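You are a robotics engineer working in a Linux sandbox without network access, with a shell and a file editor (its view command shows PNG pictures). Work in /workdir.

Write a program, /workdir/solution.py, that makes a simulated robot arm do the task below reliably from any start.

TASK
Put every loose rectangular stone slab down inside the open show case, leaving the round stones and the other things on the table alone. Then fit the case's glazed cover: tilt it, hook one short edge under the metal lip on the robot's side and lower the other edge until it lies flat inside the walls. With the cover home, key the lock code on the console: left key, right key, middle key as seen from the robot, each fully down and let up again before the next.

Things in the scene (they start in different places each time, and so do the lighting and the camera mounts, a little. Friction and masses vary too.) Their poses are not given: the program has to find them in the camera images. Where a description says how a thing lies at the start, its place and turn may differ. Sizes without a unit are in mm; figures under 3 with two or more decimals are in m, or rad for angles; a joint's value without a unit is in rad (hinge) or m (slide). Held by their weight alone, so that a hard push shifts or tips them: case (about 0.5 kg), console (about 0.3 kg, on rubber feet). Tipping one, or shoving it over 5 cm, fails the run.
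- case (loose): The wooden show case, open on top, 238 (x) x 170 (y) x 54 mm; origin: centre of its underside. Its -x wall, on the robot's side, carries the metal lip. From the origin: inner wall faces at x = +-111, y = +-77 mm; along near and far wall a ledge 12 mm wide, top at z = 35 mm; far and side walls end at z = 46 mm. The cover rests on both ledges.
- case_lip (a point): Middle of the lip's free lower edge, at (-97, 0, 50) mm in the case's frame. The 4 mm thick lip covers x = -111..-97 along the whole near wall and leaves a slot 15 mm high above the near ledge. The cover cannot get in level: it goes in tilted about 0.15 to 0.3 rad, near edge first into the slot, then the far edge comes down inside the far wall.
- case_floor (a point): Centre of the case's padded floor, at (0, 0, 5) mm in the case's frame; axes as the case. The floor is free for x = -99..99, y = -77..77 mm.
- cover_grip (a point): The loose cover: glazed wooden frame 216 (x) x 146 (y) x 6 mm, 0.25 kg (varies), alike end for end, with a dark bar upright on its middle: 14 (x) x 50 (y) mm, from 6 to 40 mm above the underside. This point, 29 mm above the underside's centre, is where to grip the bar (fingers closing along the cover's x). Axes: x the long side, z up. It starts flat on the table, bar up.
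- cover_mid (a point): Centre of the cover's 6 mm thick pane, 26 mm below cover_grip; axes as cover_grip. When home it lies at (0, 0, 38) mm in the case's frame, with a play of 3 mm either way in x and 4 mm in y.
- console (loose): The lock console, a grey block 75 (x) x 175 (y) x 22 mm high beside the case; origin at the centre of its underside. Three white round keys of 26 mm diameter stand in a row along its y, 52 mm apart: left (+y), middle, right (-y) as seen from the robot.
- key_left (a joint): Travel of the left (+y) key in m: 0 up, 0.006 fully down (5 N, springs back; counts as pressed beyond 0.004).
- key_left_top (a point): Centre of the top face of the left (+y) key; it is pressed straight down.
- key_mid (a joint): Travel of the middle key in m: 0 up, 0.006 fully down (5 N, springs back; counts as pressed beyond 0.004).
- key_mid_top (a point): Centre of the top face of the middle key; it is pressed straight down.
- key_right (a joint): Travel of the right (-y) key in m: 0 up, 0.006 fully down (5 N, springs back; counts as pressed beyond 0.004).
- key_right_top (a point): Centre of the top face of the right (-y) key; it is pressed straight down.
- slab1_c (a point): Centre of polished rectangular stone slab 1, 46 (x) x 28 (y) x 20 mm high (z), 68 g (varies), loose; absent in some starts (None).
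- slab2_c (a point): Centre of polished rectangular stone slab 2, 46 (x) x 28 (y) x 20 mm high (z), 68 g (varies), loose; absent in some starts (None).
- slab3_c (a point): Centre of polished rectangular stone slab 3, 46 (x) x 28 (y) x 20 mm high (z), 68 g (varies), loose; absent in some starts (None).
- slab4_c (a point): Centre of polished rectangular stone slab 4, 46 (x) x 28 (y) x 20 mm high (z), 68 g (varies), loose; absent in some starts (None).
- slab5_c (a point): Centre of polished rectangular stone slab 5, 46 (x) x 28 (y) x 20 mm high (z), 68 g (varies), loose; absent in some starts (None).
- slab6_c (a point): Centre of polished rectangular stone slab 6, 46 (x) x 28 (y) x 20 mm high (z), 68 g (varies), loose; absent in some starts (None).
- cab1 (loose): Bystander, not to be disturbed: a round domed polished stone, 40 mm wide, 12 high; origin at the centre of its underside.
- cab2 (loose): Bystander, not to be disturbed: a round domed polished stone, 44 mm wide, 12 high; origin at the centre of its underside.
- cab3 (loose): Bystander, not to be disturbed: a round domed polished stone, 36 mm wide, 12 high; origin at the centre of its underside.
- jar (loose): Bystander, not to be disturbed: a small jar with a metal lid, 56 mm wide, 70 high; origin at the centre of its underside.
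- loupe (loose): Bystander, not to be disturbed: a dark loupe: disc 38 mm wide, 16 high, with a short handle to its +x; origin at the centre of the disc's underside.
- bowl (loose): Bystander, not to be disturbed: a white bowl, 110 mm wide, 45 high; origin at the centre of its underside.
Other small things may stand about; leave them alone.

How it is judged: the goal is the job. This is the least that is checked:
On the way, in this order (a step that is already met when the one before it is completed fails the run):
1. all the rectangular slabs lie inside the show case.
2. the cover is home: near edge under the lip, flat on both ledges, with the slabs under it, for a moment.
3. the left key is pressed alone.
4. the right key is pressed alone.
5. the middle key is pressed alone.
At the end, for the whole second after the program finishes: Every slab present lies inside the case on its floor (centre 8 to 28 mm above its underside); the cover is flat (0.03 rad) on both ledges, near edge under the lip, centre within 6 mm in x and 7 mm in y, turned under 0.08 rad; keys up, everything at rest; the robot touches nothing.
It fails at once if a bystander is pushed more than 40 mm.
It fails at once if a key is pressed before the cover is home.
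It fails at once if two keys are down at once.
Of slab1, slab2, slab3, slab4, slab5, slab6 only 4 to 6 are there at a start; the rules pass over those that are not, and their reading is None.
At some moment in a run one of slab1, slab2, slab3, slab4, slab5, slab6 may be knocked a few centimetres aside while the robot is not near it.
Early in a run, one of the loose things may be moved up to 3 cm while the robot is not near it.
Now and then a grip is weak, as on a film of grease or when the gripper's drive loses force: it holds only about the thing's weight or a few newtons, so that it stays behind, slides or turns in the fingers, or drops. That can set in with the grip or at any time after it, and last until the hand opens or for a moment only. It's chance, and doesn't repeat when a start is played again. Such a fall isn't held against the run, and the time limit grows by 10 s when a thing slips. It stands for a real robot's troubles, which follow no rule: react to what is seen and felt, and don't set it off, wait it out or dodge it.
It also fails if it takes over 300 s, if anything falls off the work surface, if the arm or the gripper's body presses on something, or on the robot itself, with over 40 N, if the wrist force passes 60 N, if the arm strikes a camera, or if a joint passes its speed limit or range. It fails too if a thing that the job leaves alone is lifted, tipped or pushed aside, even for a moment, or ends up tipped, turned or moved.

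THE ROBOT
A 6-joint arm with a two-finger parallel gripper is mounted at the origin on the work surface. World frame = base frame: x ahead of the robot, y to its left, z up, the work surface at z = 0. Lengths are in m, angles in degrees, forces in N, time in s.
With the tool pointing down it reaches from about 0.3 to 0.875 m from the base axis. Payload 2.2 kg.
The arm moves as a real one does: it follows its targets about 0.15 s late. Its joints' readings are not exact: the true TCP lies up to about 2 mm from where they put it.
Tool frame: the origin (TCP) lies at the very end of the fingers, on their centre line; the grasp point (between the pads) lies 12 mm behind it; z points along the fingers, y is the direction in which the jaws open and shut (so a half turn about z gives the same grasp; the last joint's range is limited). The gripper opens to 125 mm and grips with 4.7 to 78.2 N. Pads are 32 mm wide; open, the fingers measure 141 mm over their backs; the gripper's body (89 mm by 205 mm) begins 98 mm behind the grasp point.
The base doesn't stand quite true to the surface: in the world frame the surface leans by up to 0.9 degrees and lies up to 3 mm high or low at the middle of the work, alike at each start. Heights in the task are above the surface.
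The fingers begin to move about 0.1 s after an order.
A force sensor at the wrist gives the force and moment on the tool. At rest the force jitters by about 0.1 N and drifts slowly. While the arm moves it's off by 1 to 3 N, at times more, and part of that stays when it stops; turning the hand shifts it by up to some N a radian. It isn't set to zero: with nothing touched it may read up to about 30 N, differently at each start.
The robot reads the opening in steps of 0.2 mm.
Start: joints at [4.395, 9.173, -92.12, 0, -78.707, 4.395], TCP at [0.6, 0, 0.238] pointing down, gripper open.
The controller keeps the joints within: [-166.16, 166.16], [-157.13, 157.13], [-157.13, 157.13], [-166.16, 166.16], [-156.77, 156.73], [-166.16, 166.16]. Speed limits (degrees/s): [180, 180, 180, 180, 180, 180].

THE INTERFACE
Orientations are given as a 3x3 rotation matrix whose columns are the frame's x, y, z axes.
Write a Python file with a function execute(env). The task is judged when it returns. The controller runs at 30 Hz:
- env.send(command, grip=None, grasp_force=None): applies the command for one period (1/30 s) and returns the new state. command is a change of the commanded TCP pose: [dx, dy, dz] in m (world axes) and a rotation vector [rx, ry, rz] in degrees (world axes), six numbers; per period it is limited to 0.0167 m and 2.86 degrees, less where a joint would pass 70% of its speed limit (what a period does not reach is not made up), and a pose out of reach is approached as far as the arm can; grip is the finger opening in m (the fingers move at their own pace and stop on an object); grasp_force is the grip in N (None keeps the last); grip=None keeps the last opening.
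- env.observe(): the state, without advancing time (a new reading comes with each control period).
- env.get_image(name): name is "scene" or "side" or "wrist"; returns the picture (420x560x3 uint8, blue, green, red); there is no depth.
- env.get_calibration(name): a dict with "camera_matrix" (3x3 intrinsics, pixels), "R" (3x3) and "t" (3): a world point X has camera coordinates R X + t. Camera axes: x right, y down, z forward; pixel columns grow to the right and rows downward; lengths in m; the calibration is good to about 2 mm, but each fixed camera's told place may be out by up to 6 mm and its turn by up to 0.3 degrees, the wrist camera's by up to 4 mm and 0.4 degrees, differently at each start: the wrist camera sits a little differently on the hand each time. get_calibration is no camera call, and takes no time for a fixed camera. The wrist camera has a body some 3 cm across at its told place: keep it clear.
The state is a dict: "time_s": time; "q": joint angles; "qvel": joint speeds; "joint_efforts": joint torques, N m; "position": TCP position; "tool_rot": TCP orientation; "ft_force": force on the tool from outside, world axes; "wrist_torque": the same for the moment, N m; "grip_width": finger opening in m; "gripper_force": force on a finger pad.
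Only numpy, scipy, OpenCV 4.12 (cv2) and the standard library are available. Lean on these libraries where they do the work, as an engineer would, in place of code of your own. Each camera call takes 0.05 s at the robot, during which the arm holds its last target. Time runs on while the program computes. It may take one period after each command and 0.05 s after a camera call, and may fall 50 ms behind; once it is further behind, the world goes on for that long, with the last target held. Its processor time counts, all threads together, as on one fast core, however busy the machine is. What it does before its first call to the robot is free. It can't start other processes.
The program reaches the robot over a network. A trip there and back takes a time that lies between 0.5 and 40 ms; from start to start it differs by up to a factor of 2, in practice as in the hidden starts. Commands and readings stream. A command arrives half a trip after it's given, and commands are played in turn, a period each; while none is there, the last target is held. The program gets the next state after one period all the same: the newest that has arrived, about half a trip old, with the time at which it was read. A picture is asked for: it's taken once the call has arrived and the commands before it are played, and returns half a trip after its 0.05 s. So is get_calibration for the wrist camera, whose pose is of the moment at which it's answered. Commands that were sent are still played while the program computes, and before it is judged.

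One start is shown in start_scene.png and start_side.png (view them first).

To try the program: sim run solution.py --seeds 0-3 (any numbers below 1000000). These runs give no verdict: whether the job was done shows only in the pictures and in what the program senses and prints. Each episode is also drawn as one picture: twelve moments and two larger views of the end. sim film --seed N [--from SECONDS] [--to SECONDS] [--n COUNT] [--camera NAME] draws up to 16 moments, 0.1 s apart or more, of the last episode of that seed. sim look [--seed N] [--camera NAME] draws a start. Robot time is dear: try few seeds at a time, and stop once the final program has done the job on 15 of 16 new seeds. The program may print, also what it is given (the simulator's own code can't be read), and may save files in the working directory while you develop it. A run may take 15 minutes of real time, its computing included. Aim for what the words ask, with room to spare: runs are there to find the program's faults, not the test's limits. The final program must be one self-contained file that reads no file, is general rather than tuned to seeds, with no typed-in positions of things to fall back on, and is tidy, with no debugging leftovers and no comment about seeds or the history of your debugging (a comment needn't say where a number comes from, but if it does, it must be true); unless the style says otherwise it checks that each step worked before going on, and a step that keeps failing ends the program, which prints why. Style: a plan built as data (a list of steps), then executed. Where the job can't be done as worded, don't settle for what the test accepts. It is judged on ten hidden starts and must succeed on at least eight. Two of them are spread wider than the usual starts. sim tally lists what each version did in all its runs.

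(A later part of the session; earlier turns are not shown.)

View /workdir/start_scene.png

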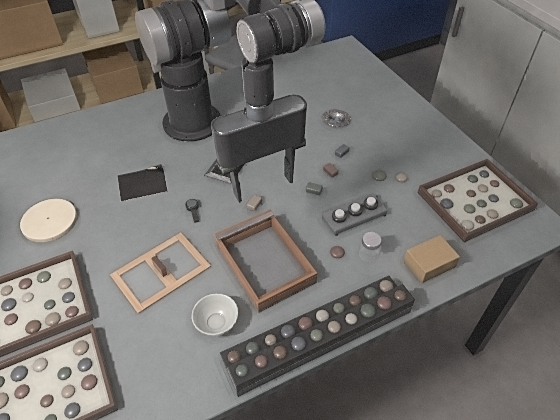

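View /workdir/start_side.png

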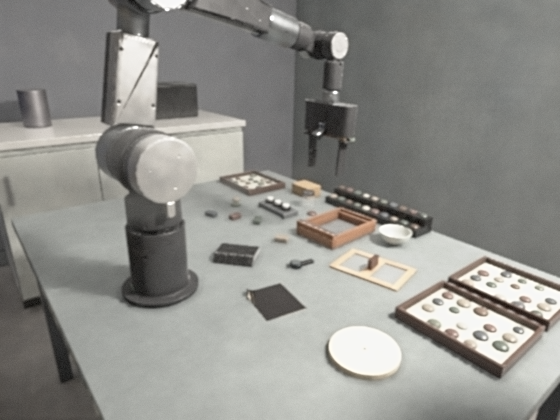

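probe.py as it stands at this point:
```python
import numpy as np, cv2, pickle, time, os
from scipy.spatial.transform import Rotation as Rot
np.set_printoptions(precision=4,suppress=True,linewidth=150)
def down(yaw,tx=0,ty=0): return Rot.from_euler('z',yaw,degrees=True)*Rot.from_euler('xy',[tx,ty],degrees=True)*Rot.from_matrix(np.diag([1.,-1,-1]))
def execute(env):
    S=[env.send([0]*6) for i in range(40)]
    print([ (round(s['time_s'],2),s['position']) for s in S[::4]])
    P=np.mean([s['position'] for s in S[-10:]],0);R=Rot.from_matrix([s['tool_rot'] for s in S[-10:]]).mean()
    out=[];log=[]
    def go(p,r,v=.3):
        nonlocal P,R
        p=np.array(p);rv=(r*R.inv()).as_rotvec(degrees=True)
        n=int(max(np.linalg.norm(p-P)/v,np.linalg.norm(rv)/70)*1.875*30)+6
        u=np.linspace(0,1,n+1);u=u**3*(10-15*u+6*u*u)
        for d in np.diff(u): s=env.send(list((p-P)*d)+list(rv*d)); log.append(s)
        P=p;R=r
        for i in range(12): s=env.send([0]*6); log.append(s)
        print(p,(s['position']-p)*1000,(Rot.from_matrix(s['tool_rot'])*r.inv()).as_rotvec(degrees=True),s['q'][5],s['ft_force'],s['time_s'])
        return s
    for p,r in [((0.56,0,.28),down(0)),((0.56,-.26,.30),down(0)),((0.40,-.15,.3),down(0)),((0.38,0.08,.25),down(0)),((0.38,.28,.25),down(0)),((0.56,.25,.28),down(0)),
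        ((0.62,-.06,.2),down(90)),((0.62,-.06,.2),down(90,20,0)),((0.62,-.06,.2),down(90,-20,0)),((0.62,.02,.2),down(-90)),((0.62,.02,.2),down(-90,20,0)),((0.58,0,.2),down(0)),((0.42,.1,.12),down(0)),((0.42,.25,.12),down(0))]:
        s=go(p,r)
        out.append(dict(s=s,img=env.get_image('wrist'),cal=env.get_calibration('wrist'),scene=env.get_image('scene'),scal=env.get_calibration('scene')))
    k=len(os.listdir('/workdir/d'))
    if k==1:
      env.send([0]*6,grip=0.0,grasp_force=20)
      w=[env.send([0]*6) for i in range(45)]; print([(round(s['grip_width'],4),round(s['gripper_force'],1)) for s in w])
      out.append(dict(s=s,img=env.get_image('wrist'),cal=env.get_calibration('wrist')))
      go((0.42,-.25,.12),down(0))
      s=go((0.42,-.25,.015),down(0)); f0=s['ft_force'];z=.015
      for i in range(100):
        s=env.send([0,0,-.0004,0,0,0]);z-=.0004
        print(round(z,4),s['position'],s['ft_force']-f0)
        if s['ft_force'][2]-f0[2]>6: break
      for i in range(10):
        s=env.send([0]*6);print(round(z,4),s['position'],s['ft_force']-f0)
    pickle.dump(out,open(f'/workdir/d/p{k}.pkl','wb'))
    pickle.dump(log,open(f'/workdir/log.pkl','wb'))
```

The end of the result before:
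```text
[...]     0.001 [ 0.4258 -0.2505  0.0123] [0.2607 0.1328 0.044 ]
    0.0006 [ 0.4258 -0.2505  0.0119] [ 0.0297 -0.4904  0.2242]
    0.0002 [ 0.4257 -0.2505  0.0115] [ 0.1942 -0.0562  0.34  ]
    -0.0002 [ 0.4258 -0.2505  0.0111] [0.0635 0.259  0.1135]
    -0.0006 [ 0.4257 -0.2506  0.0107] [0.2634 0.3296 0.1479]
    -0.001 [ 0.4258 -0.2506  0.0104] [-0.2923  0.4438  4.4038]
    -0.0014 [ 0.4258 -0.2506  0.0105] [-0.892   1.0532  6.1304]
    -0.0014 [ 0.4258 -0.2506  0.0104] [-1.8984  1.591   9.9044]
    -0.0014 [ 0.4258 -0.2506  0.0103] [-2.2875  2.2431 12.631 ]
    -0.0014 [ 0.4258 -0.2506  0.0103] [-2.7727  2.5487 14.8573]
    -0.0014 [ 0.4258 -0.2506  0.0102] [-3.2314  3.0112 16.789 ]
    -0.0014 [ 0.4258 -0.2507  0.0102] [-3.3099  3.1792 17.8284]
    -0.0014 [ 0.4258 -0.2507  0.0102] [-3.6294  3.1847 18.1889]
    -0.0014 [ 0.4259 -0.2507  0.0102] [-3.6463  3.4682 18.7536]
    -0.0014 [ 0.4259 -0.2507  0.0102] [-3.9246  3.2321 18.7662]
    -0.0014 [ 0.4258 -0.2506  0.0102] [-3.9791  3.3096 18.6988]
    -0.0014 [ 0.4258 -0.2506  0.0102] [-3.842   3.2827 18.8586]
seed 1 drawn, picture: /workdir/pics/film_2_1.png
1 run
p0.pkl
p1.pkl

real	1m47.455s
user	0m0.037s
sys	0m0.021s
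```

```bash
cd /workdir; python3 -c "
import cv2,numpy as np,pickle
np.set_printoptions(precision=4,suppress=True,linewidth=150)
D=pickle.load(open('d/p1.pkl','rb'))
I=[d['img'] for d in D]
I.append(D[0]['scene'])
cv2.imwrite('m.png',np.vstack([np.hstack(I[i:i+4]) for i in range(0,16,4)]))
L=pickle.load(open('log.pkl','rb'))
for s in L[:34]: print(s['time_s'],s['position'],s['tool_rot'][:,2],s['ft_force'])
"
```

View /workdir/m.png

View /workdir/pics/film_2_1.png

```text
1.3583 [0.5942 0.0005 0.2292] [-0.0163  0.0011 -0.9999] [ 0.9786 -6.9193 -3.527 ]
1.3917 [0.5942 0.0005 0.2292] [-0.0165  0.001  -0.9999] [ 1.0997 -7.0831 -3.4991]
1.425 [0.5942 0.0005 0.2292] [-0.0164  0.001  -0.9999] [ 1.0235 -6.8958 -3.5044]
1.4583 [0.5942 0.0005 0.2292] [-0.0164  0.0011 -0.9999] [ 1.0894 -6.7272 -3.545 ]
1.4917 [0.5942 0.0005 0.2293] [-0.0161  0.0011 -0.9999] [ 1.3523 -6.6785 -3.9187]
1.525 [0.594  0.0005 0.2297] [-0.0157  0.0013 -0.9999] [ 1.8124 -6.9255 -4.8604]
1.5583 [0.5933 0.0004 0.2313] [-0.015   0.0013 -0.9999] [ 0.9836 -6.7273 -5.6607]
1.5917 [0.5927 0.0002 0.2343] [-0.0129  0.001  -0.9999] [ 0.7025 -5.5446 -6.2805]
1.625 [ 0.5919 -0.0001  0.2386] [-0.0093  0.0007 -1.    ] [ 1.3969 -5.9393 -5.7708]
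1.6583 [ 0.5905 -0.0005  0.2438] [-0.0054  0.0003 -1.    ] [ 1.4145 -5.7156 -5.0805]
1.6917 [ 0.5885 -0.0007  0.2494] [-0.0017 -0.     -1.    ] [ 1.2557 -7.6279 -4.3779]
1.725 [ 0.5859 -0.0007  0.2554] [ 0.0018 -0.0001 -1.    ] [ 0.154  -7.3506 -3.816 ]
1.7583 [ 0.583  -0.0006  0.2614] [ 0.0051 -0.     -1.    ] [ 0.0063 -7.1168 -3.3536]
1.7917 [ 0.58   -0.0005  0.2672] [ 0.0082  0.     -1.    ] [-0.4977 -5.8646 -2.2735]
1.825 [ 0.5771 -0.0005  0.2726] [ 0.0109 -0.     -0.9999] [ 1.0168 -6.0937 -1.2976]
1.8583 [ 0.5743 -0.0005  0.2774] [ 0.0132 -0.0001 -0.9999] [ 0.1448 -6.3425 -0.2065]
1.8917 [ 0.572  -0.0005  0.2815] [ 0.0153 -0.0002 -0.9999] [-0.2919 -7.029  -1.2776]
1.925 [ 0.5703 -0.0005  0.2848] [ 0.0173 -0.0003 -0.9999] [ 0.6553 -7.1718 -1.7853]
1.9583 [ 0.569  -0.0005  0.2871] [ 0.0185 -0.0004 -0.9998] [ 0.2743 -6.9318 -2.1949]
1.9917 [ 0.5681 -0.0005  0.2884] [ 0.019  -0.0004 -0.9998] [ 0.2933 -6.7618 -2.3338]
2.025 [ 0.5674 -0.0005  0.2889] [ 0.0187 -0.0005 -0.9998] [ 0.4636 -6.9681 -2.8473]
2.0583 [ 0.5667 -0.0005  0.2888] [ 0.0177 -0.0005 -0.9998] [ 0.3455 -6.8607 -3.1412]
2.0917 [ 0.5662 -0.0005  0.2885] [ 0.0165 -0.0006 -0.9999] [ 0.9432 -6.9118 -3.7498]
2.125 [ 0.5659 -0.0005  0.2882] [ 0.0155 -0.0006 -0.9999] [ 0.7836 -6.6859 -3.6882]
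2.1583 [ 0.5656 -0.0005  0.288 ] [ 0.0149 -0.0007 -0.9999] [ 1.0069 -6.9499 -4.1147]
2.1917 [ 0.5655 -0.0005  0.288 ] [ 0.0147 -0.0007 -0.9999] [ 0.7976 -6.7864 -3.8157]
2.225 [ 0.5656 -0.0005  0.2882] [ 0.0148 -0.0008 -0.9999] [ 1.3663 -6.6553 -3.4727]
2.2583 [ 0.5656 -0.0005  0.2883] [ 0.0151 -0.001  -0.9999] [ 1.1627 -6.8052 -3.157 ]
2.2917 [ 0.5656 -0.0006  0.2882] [ 0.0149 -0.0011 -0.9999] [ 1.2865 -6.8414 -3.2061]
2.5083 [ 0.5654 -0.0005  0.2884] [ 0.0149 -0.0011 -0.9999] [ 0.7465 -6.6495 -3.5824]
2.5417 [ 0.5654 -0.0005  0.2885] [ 0.015  -0.0011 -0.9999] [ 0.8217 -6.6907 -3.6506]
2.575 [ 0.5655 -0.0005  0.2886] [ 0.0152 -0.0011 -0.9999] [ 0.9131 -6.7467 -3.6019]
2.6083 [ 0.5654 -0.0005  0.2887] [ 0.0153 -0.001  -0.9999] [ 0.8139 -6.6799 -3.4531]
2.6417 [ 0.5655 -0.0005  0.2887] [ 0.0154 -0.0011 -0.9999] [ 0.9823 -6.741  -3.4556]
```

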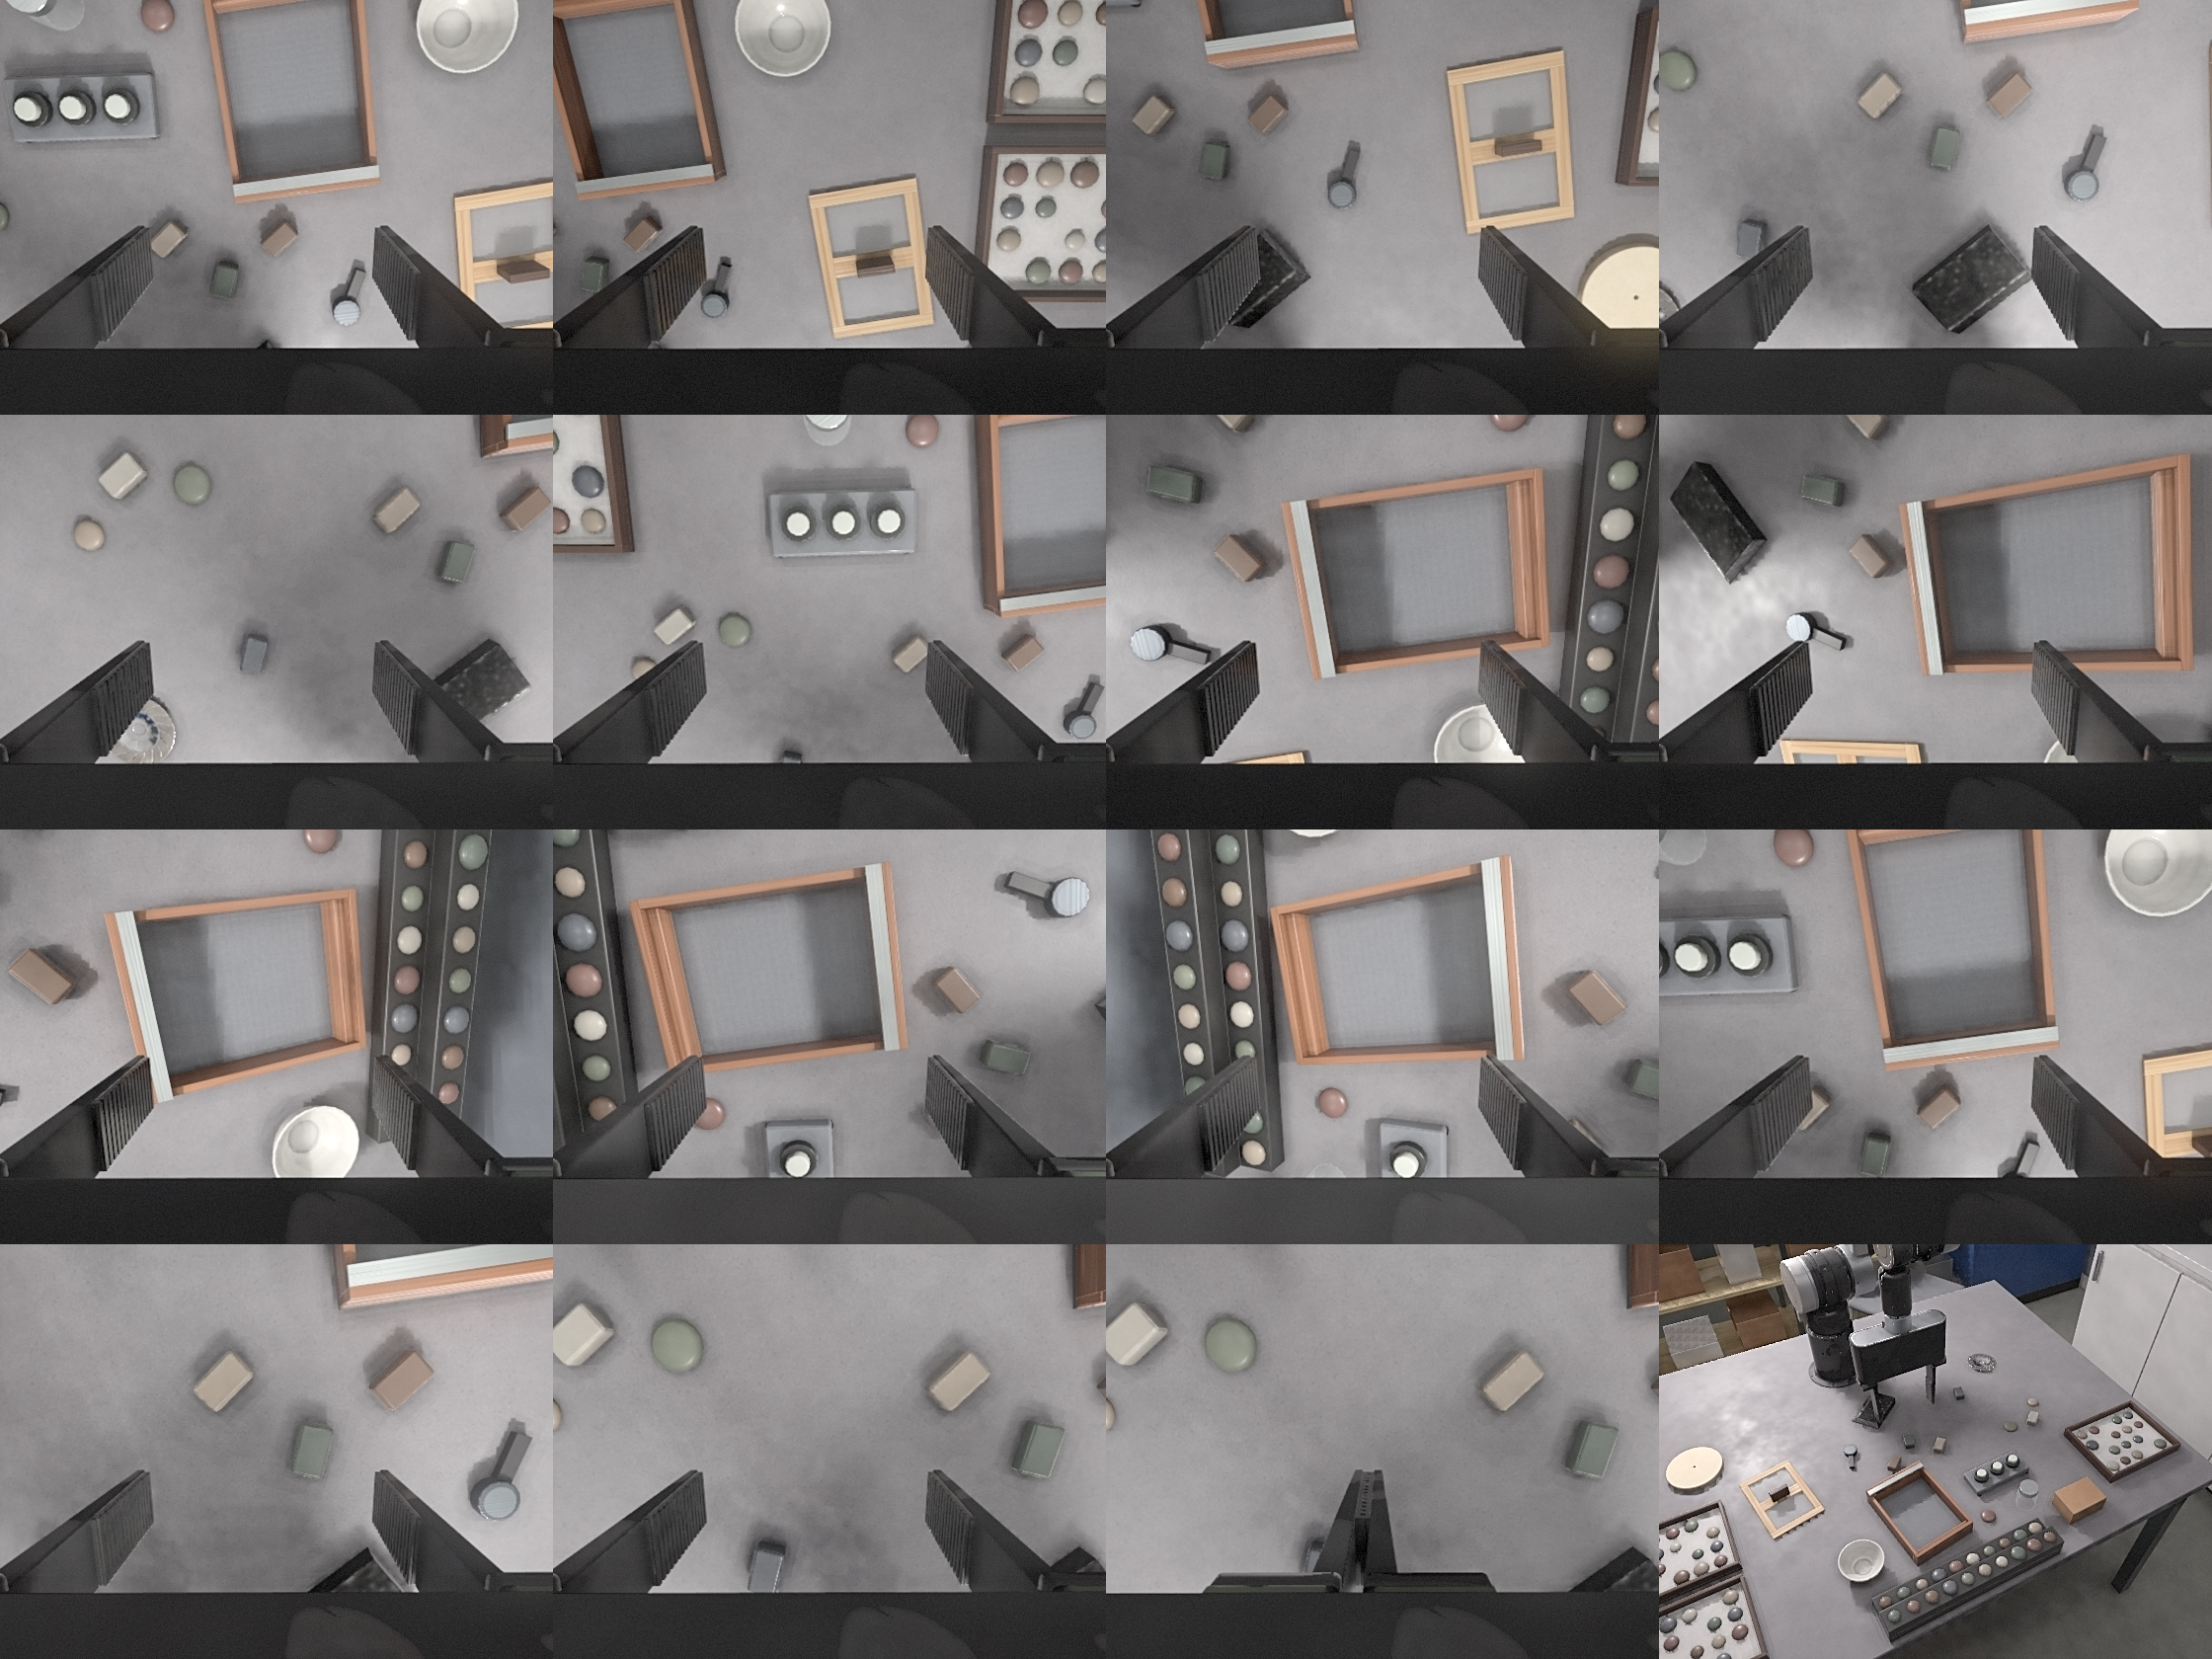

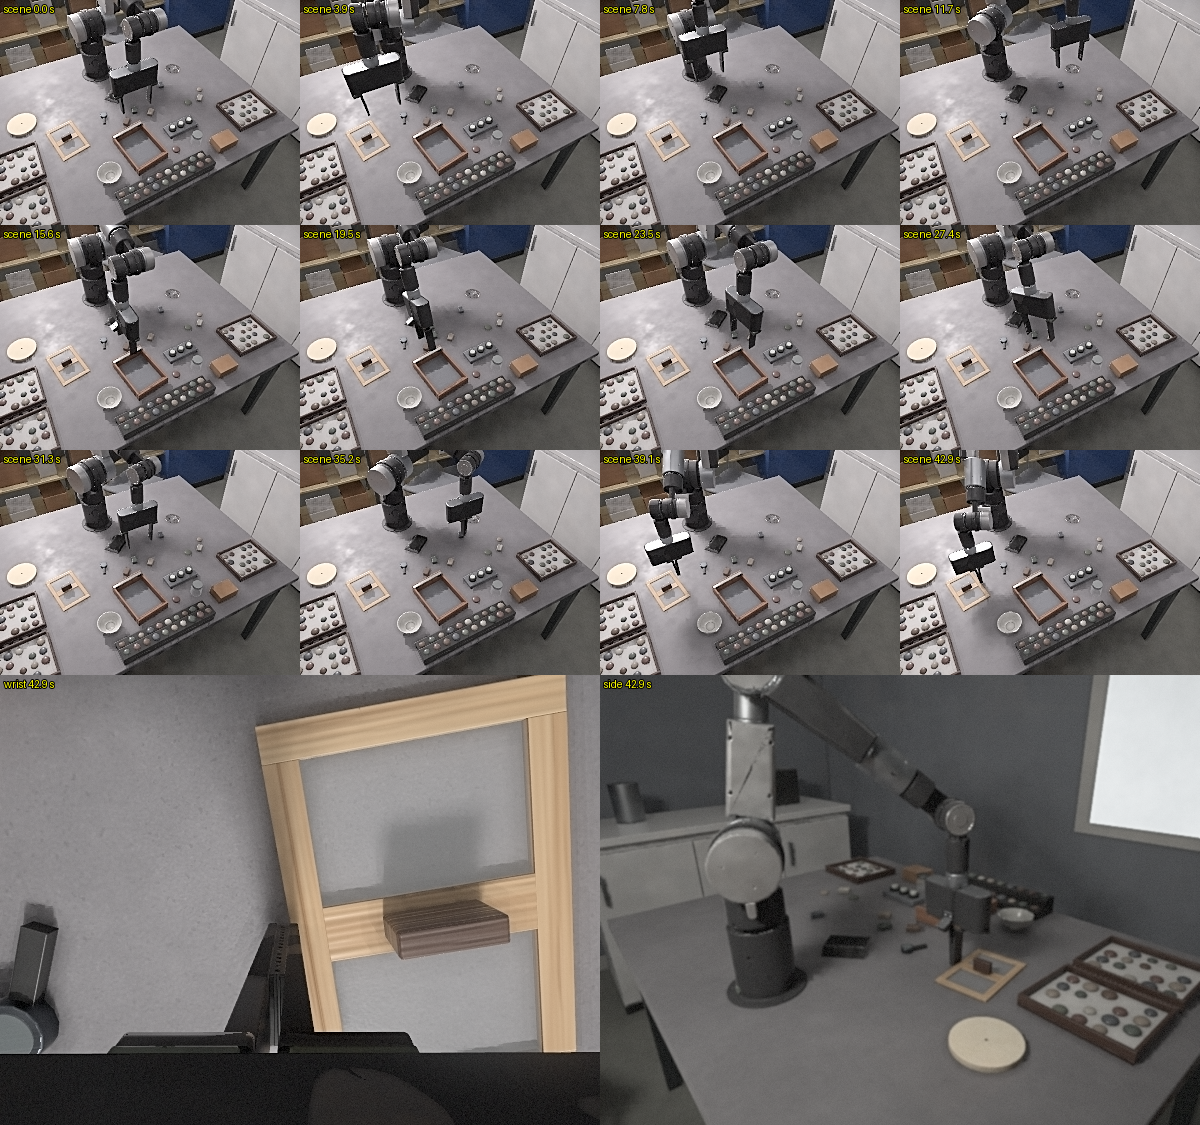

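```bash
cd /workdir; cat > a_head.py <<'E'
"""Fill the show case with the stone slabs, fit its cover and key the lock code.

The job is a list of steps (PLAN, at the end).  Each step looks, acts and checks
its result.  Poses are 4x4 matrices; lengths are in m and angles in rad.
"""
import itertools

import cv2
import numpy as np
from scipy.interpolate import PchipInterpolator
from scipy.ndimage import map_coordinates
from scipy.optimize import least_squares
from scipy.spatial.transform import Rotation

cv2.setNumThreads(1)
MM = 1e-3


class StepFailed(Exception):
    """A step did not work; the plan may try it again."""


# ---------------------------------------------------------------- geometry

inv = np.linalg.inv


def pose(xyz=(0, 0, 0), rotvec=(0, 0, 0)):
    T = np.eye(4)
    T[:3, :3] = Rotation.from_rotvec(rotvec).as_matrix()
    T[:3, 3] = xyz
    return T


def flat(x, y, z, yaw=0.0):
    return pose((x, y, z), (0, 0, yaw))


def shift(T, x=0.0, y=0.0, z=0.0):
    """T moved along the world axes."""
    return pose((x, y, z)) @ T


def apply(T, points):
    return np.asarray(points) @ T[:3, :3].T + T[:3, 3]


def yaw_of(T):
    return np.arctan2(T[1, 0], T[0, 0])


def tilt_of(T):
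    return np.arccos(min(1.0, abs(T[2, 2])))


def wrap(angle, period=2 * np.pi):
    return (angle + period / 2) % period - period / 2


def distance(A, B):
    return np.linalg.norm(A[:3, 3] - B[:3, 3])


def mean_pose(poses):
    poses = np.array(poses)
    return pose(poses[:, :3, 3].mean(0), Rotation.from_matrix(poses[:, :3, :3]).mean().as_rotvec())


def corners(lo, hi):
    return np.array(list(itertools.product(*zip(lo, hi))))


DOWN = pose(rotvec=(np.pi, 0, 0))      # turns a z-up frame into a tool frame pointing down
HALF_TURN = flat(0, 0, 0, np.pi)


class Shape:
    """A thing made of boxes (x0, x1, y0, y1, z0, z1 in mm), wooden or not."""

    def __init__(self, wood=(), other=(), spacing=6 * MM):
        boxes = np.array([*wood, *other], float).reshape(-1, 3, 2) * MM
        self.lo, self.hi = boxes[:, :, 0], boxes[:, :, 1]
        self.wooden = np.arange(len(boxes)) < len(wood)
        points, directions = [], []
        for lo, hi in zip(self.lo, self.hi):
            for a, b in itertools.combinations(corners(lo, hi), 2):
                if np.count_nonzero(a[:2] != b[:2]) == 1 and a[2] == b[2]:
                    length = np.linalg.norm(b - a)
                    n = int(length / spacing)
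                    points += [a + (b - a) * (i + 0.5) / n for i in range(n)]
                    directions += [(b - a) / length] * n
        self.points, self.directions = np.array(points), np.array(directions)

    def cast(self, T, eye, targets):
        """First hit of each ray eye -> target: (share of the way, on wood, on a top face)."""
        eye, targets = apply(inv(T), eye), apply(inv(T), targets)
        rays = (targets - eye)[:, None, :] + 1e-12
        a, b = (self.lo - eye) / rays, (self.hi - eye) / rays
        near = np.minimum(a, b)
        entry = near.max(2)
        entry = np.where(entry <= np.maximum(a, b).min(2), entry, np.inf)
        rows, box = np.arange(len(rays)), entry.argmin(1)
        depth = entry[rows, box]
        return depth, self.wooden[box] & np.isfinite(depth), near[rows, box].argmax(1) == 2


def cast(things, eye, targets):
    """Shape.cast over several (shape, pose) pairs."""
    hits = np.array([shape.cast(T, eye, targets) for shape, T in things])
    depth, wood, top = hits[hits[:, 0].argmin(0), :, np.arange(len(targets))].T
    return depth, wood > 0, top > 0


CASE = Shape(wood=[(-119, -111, -85, 85, 0, 54), (111, 119, -85, 85, 0, 46),
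                   (-111, 111, -85, -77, 0, 46), (-111, 111, 77, 85, 0, 46),
                   (-111, -99, -77, 77, 0, 35), (99, 111, -77, 77, 0, 35)],
             other=[(-111, -97, -85, 85, 50, 54), (-99, 99, -77, 77, 0, 5)])
COVER = Shape(wood=[(-108, -88, -73, 73, 0, 6), (88, 108, -73, 73, 0, 6),
                    (-88, 88, -73, -53, 0, 6), (-88, 88, 53, 73, 0, 6), (-13, 13, -53, 53, 0, 6)],
              other=[(-7, 7, -25, 25, 6, 40)])


# ------------------------------------------------------------------ vision

def camera_pose(calibration):
    T = np.eye(4)
    T[:3, :3], T[:3, 3] = calibration["R"], calibration["t"]
    return inv(T)


class View:
    """A picture with the pose of its camera: carrier (the tool, or none) times mount."""

    def __init__(self, image, K, mount, carrier=None, opening=None):
        self.image = image.astype(np.float32)
        self.K, self.mount = np.array(K), mount
        self.carrier = np.eye(4) if carrier is None else carrier
        self.wood = cv2.GaussianBlur(self.image[..., 2] - self.image[..., 0], (0, 0), 0.8)
        self.clear = np.zeros(image.shape[:2], np.uint8)
        self.clear[3:-3, 3:-3] = 1
        if opening is not None:
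            self._mask_hand(opening / 2)

    def _mask_hand(self, half):
        parts = [corners((-0.049, -0.11, -0.15), (0.049, 0.11, -0.105))]
        for side in (-1, 1):
            tip = corners((-0.020, half - 0.004, 0.004), (0.020, half + 0.012, 0.004))
            root = corners((-0.024, half - 0.004, -0.11), (0.024, half + 0.032, -0.11))
            parts.append(np.vstack([tip, root]) * (1, side, 1))
        for part in parts:
            hull = cv2.convexHull(np.int32(self.project(part, self.mount)))
            cv2.fillConvexPoly(self.clear, hull, 0)

    @property
    def camera(self):
        return self.carrier @ self.mount

    @property
    def eye(self):
        return self.camera[:3, 3]

    def project(self, points, camera=None):
        p = apply(inv(self.camera if camera is None else camera), points) @ self.K.T
        return p[..., :2] / p[..., 2:]

    def along_rays(self, pixels):
        """World points on the rays through the pixels, 1 m deep."""
        return apply(self.camera, np.c_[pixels, np.ones(len(pixels))] @ inv(self.K).T)

    def sample(self, channel, pixels, order=1):
        return map_coordinates(channel, [pixels[..., 1], pixels[..., 0]], order=order)

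    def sees(self, pixels):
        return self.sample(self.clear, pixels, 0) > 0

    def rectify(self, channel, plane, half, step, flags=cv2.INTER_LINEAR):
        """The channel as it lies on a frame's xy plane: columns along x, rows along y."""
        n = int(round(half / step))
        grid = np.array([[step, 0, -n * step], [0, step, -n * step], [0, 0, 0], [0, 0, 1]])
        H = self.K @ (inv(self.camera) @ plane)[:3] @ grid
        return cv2.warpPerspective(channel, H, (2 * n + 1,) * 2, flags=flags | cv2.WARP_INVERSE_MAP)

    def edge_pixels(self, T, points, directions):
        """Pixels and image normals of points on a thing's edges."""
        pixels = self.project(apply(T, points))
        along = self.project(apply(T, points + directions * MM)) - pixels
        return pixels, along[:, ::-1] * (1, -1) / np.linalg.norm(along, axis=1, keepdims=True)


def peak_offsets(response, offsets):
    """Place and height of each row's peak, refined by a parabola."""
    k = response[:, 1:-1].argmax(1) + 1
    a, b, c = (response[np.arange(len(k)), k + i] for i in (-1, 0, 1))
    fine = np.clip(0.5 * (a - c) / np.minimum(a - 2 * b + c, -1e-6), -1, 1)
    return offsets[k] + fine * (offsets[1] - offsets[0]), b


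class Edges:
    """The borders of a thing's wood in one view, each matched to the picture."""

    def __init__(self, view, shape, T, reach, others=()):
        things = [(shape, T), *others]
        pixels, normals = view.edge_pixels(T, shape.points, shape.directions)
        keep = view.sees(pixels + 3 * normals) & view.sees(pixels - 3 * normals)
        keep &= cast(things, view.eye, apply(T, shape.points))[0] > 0.998
        points, pixels, normals = shape.points[keep], pixels[keep], normals[keep]
        (_, far_a, _), (_, a, top_a), (_, b, top_b), (_, far_b, _) = (
            cast(things, view.eye, view.along_rays(pixels + d * normals)) for d in (-3, -0.2, 0.2, 3))
        keep = (a != b) & (a == far_a) & (b == far_b)
        normals = (normals * np.where(b, 1, -1)[:, None])[keep]
        points, pixels, lit = points[keep], pixels[keep], np.where(b, top_b, top_a)[keep]

        offsets = np.arange(-reach - 1, reach + 1.1, 0.5)
        line = pixels[:, None] + offsets[:, None] * normals[:, None]
        step = view.sample(view.wood, line + normals[:, None]) - view.sample(view.wood, line - normals[:, None])
        offset, strength = peak_offsets(step * view.sees(line), offsets)
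        found = strength > 6
        self.view, self.expected = view, int(lit.sum())
        self.points, self.normals, self.lit = points[found], normals[found], lit[found]
        self.pixels = (pixels + offset[:, None] * normals)[found]

    def errors(self, T, mount=None):
        camera = None if mount is None else self.view.carrier @ mount
        miss = self.view.project(apply(T, self.points), camera) - self.pixels
        return (miss * self.normals).sum(1)

    def residuals(self, T, mount=None):
        """Side faces lie in shade and show their border less well, so they count less."""
        return self.errors(T, mount) * np.where(self.lit, 1.0, 0.25)


def fit_wood(views, shape, T, others=(), reaches=(12, 6, 3, 2), spread=(0.03,) * 3 + (0.2,) * 3):
    """Refine a pose on the wood's borders: (pose, share of the borders that agree)."""
    spread, start = np.array(spread), T
    x = np.zeros(6)
    for reach in reaches:
        edges = [Edges(v, shape, T, reach, others) for v in views]

        def residuals(x):
            moved = start @ pose(*(x * spread).reshape(2, 3))
            return np.concatenate([e.residuals(moved) for e in edges] + [x])

        x = least_squares(residuals, x, loss="cauchy", f_scale=reach / 4, max_nfev=15).x
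        T = start @ pose(*(x * spread).reshape(2, 3))
    agree = sum(np.sum(e.lit & (np.abs(e.errors(T)) < 1.2)) for e in edges)
    return T, agree / max(sum(e.expected for e in edges), 40)
E
cat > t_util.py <<'E'
import pickle,sys,time
exec(open('a_head.py').read())
np.set_printoptions(precision=4,suppress=True,linewidth=150)
def toolT(s):
    T=np.eye(4);T[:3,:3]=s['tool_rot'];T[:3,3]=s['position'];return T
def load(k):
    D=pickle.load(open(f'd/p{k}.pkl','rb'))[:14]
    M=mean_pose([inv(toolT(d['s']))@camera_pose(d['cal']) for d in D])
    V=[View(d['img'],d['cal']['camera_matrix'],M,camera_pose(d['cal'])@inv(M),0.125) for d in D]
    S=[View(d['scene'],d['scal']['camera_matrix'],camera_pose(d['scal'])) for d in D]
    return V,S
def p6(T): return np.r_[T[:3,3]*1000,Rotation.from_matrix(T[:3,:3]).as_euler('xyz',degrees=True)].round(2)
E
cat > t1.py <<'E'
exec(open('t_util.py').read())
V,S=load(1)
T=flat(.474,-.318,.004,np.radians(7))
o=[]
for v in V[1:3]:
  T,q=fit_wood([v],COVER,T,reaches=(25,12,6,3,2));print(p6(T),q)
  r=v.rectify(v.wood,T@flat(0,0,.006),.12,.00025)
  o.append(v.rectify(v.image*v.clear[...,None],T@flat(0,0,.006),.12,.00025))
  for prof in (r[480+130:480+180].mean(0),r[:,480+120:480+280].mean(1)):
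    g=np.abs(np.gradient(prof)); from scipy.signal import find_peaks
    print((find_peaks(g,height=2,distance=20)[0]-480)*.25)
cv2.imwrite('m.png',np.vstack([np.hstack(o),cv2.resize(np.hstack([v.image*(.5+.5*v.clear[...,None]) for v in V[:3]]),(1922,480))]))
E
python3 t1.py
```

View /workdir/m.png

```text
[ 446.52 -323.63   38.88   -4.15   20.83    8.87] 0.7
[-84.5  -69.75  -8.75  18.  ]
[-71.   -53.    52.5   70.75]
[ 440.04 -323.44   11.9    -0.64    0.53    9.55] 0.898989898989899
[-13.75  16.    89.5  108.  ]
[-73.  -54.   53.   71.5]
[ WARN:0@7.380] global loadsave.cpp:1063 imwrite_ Unsupported depth image for selected encoder is fallbacked to CV_8U.
```

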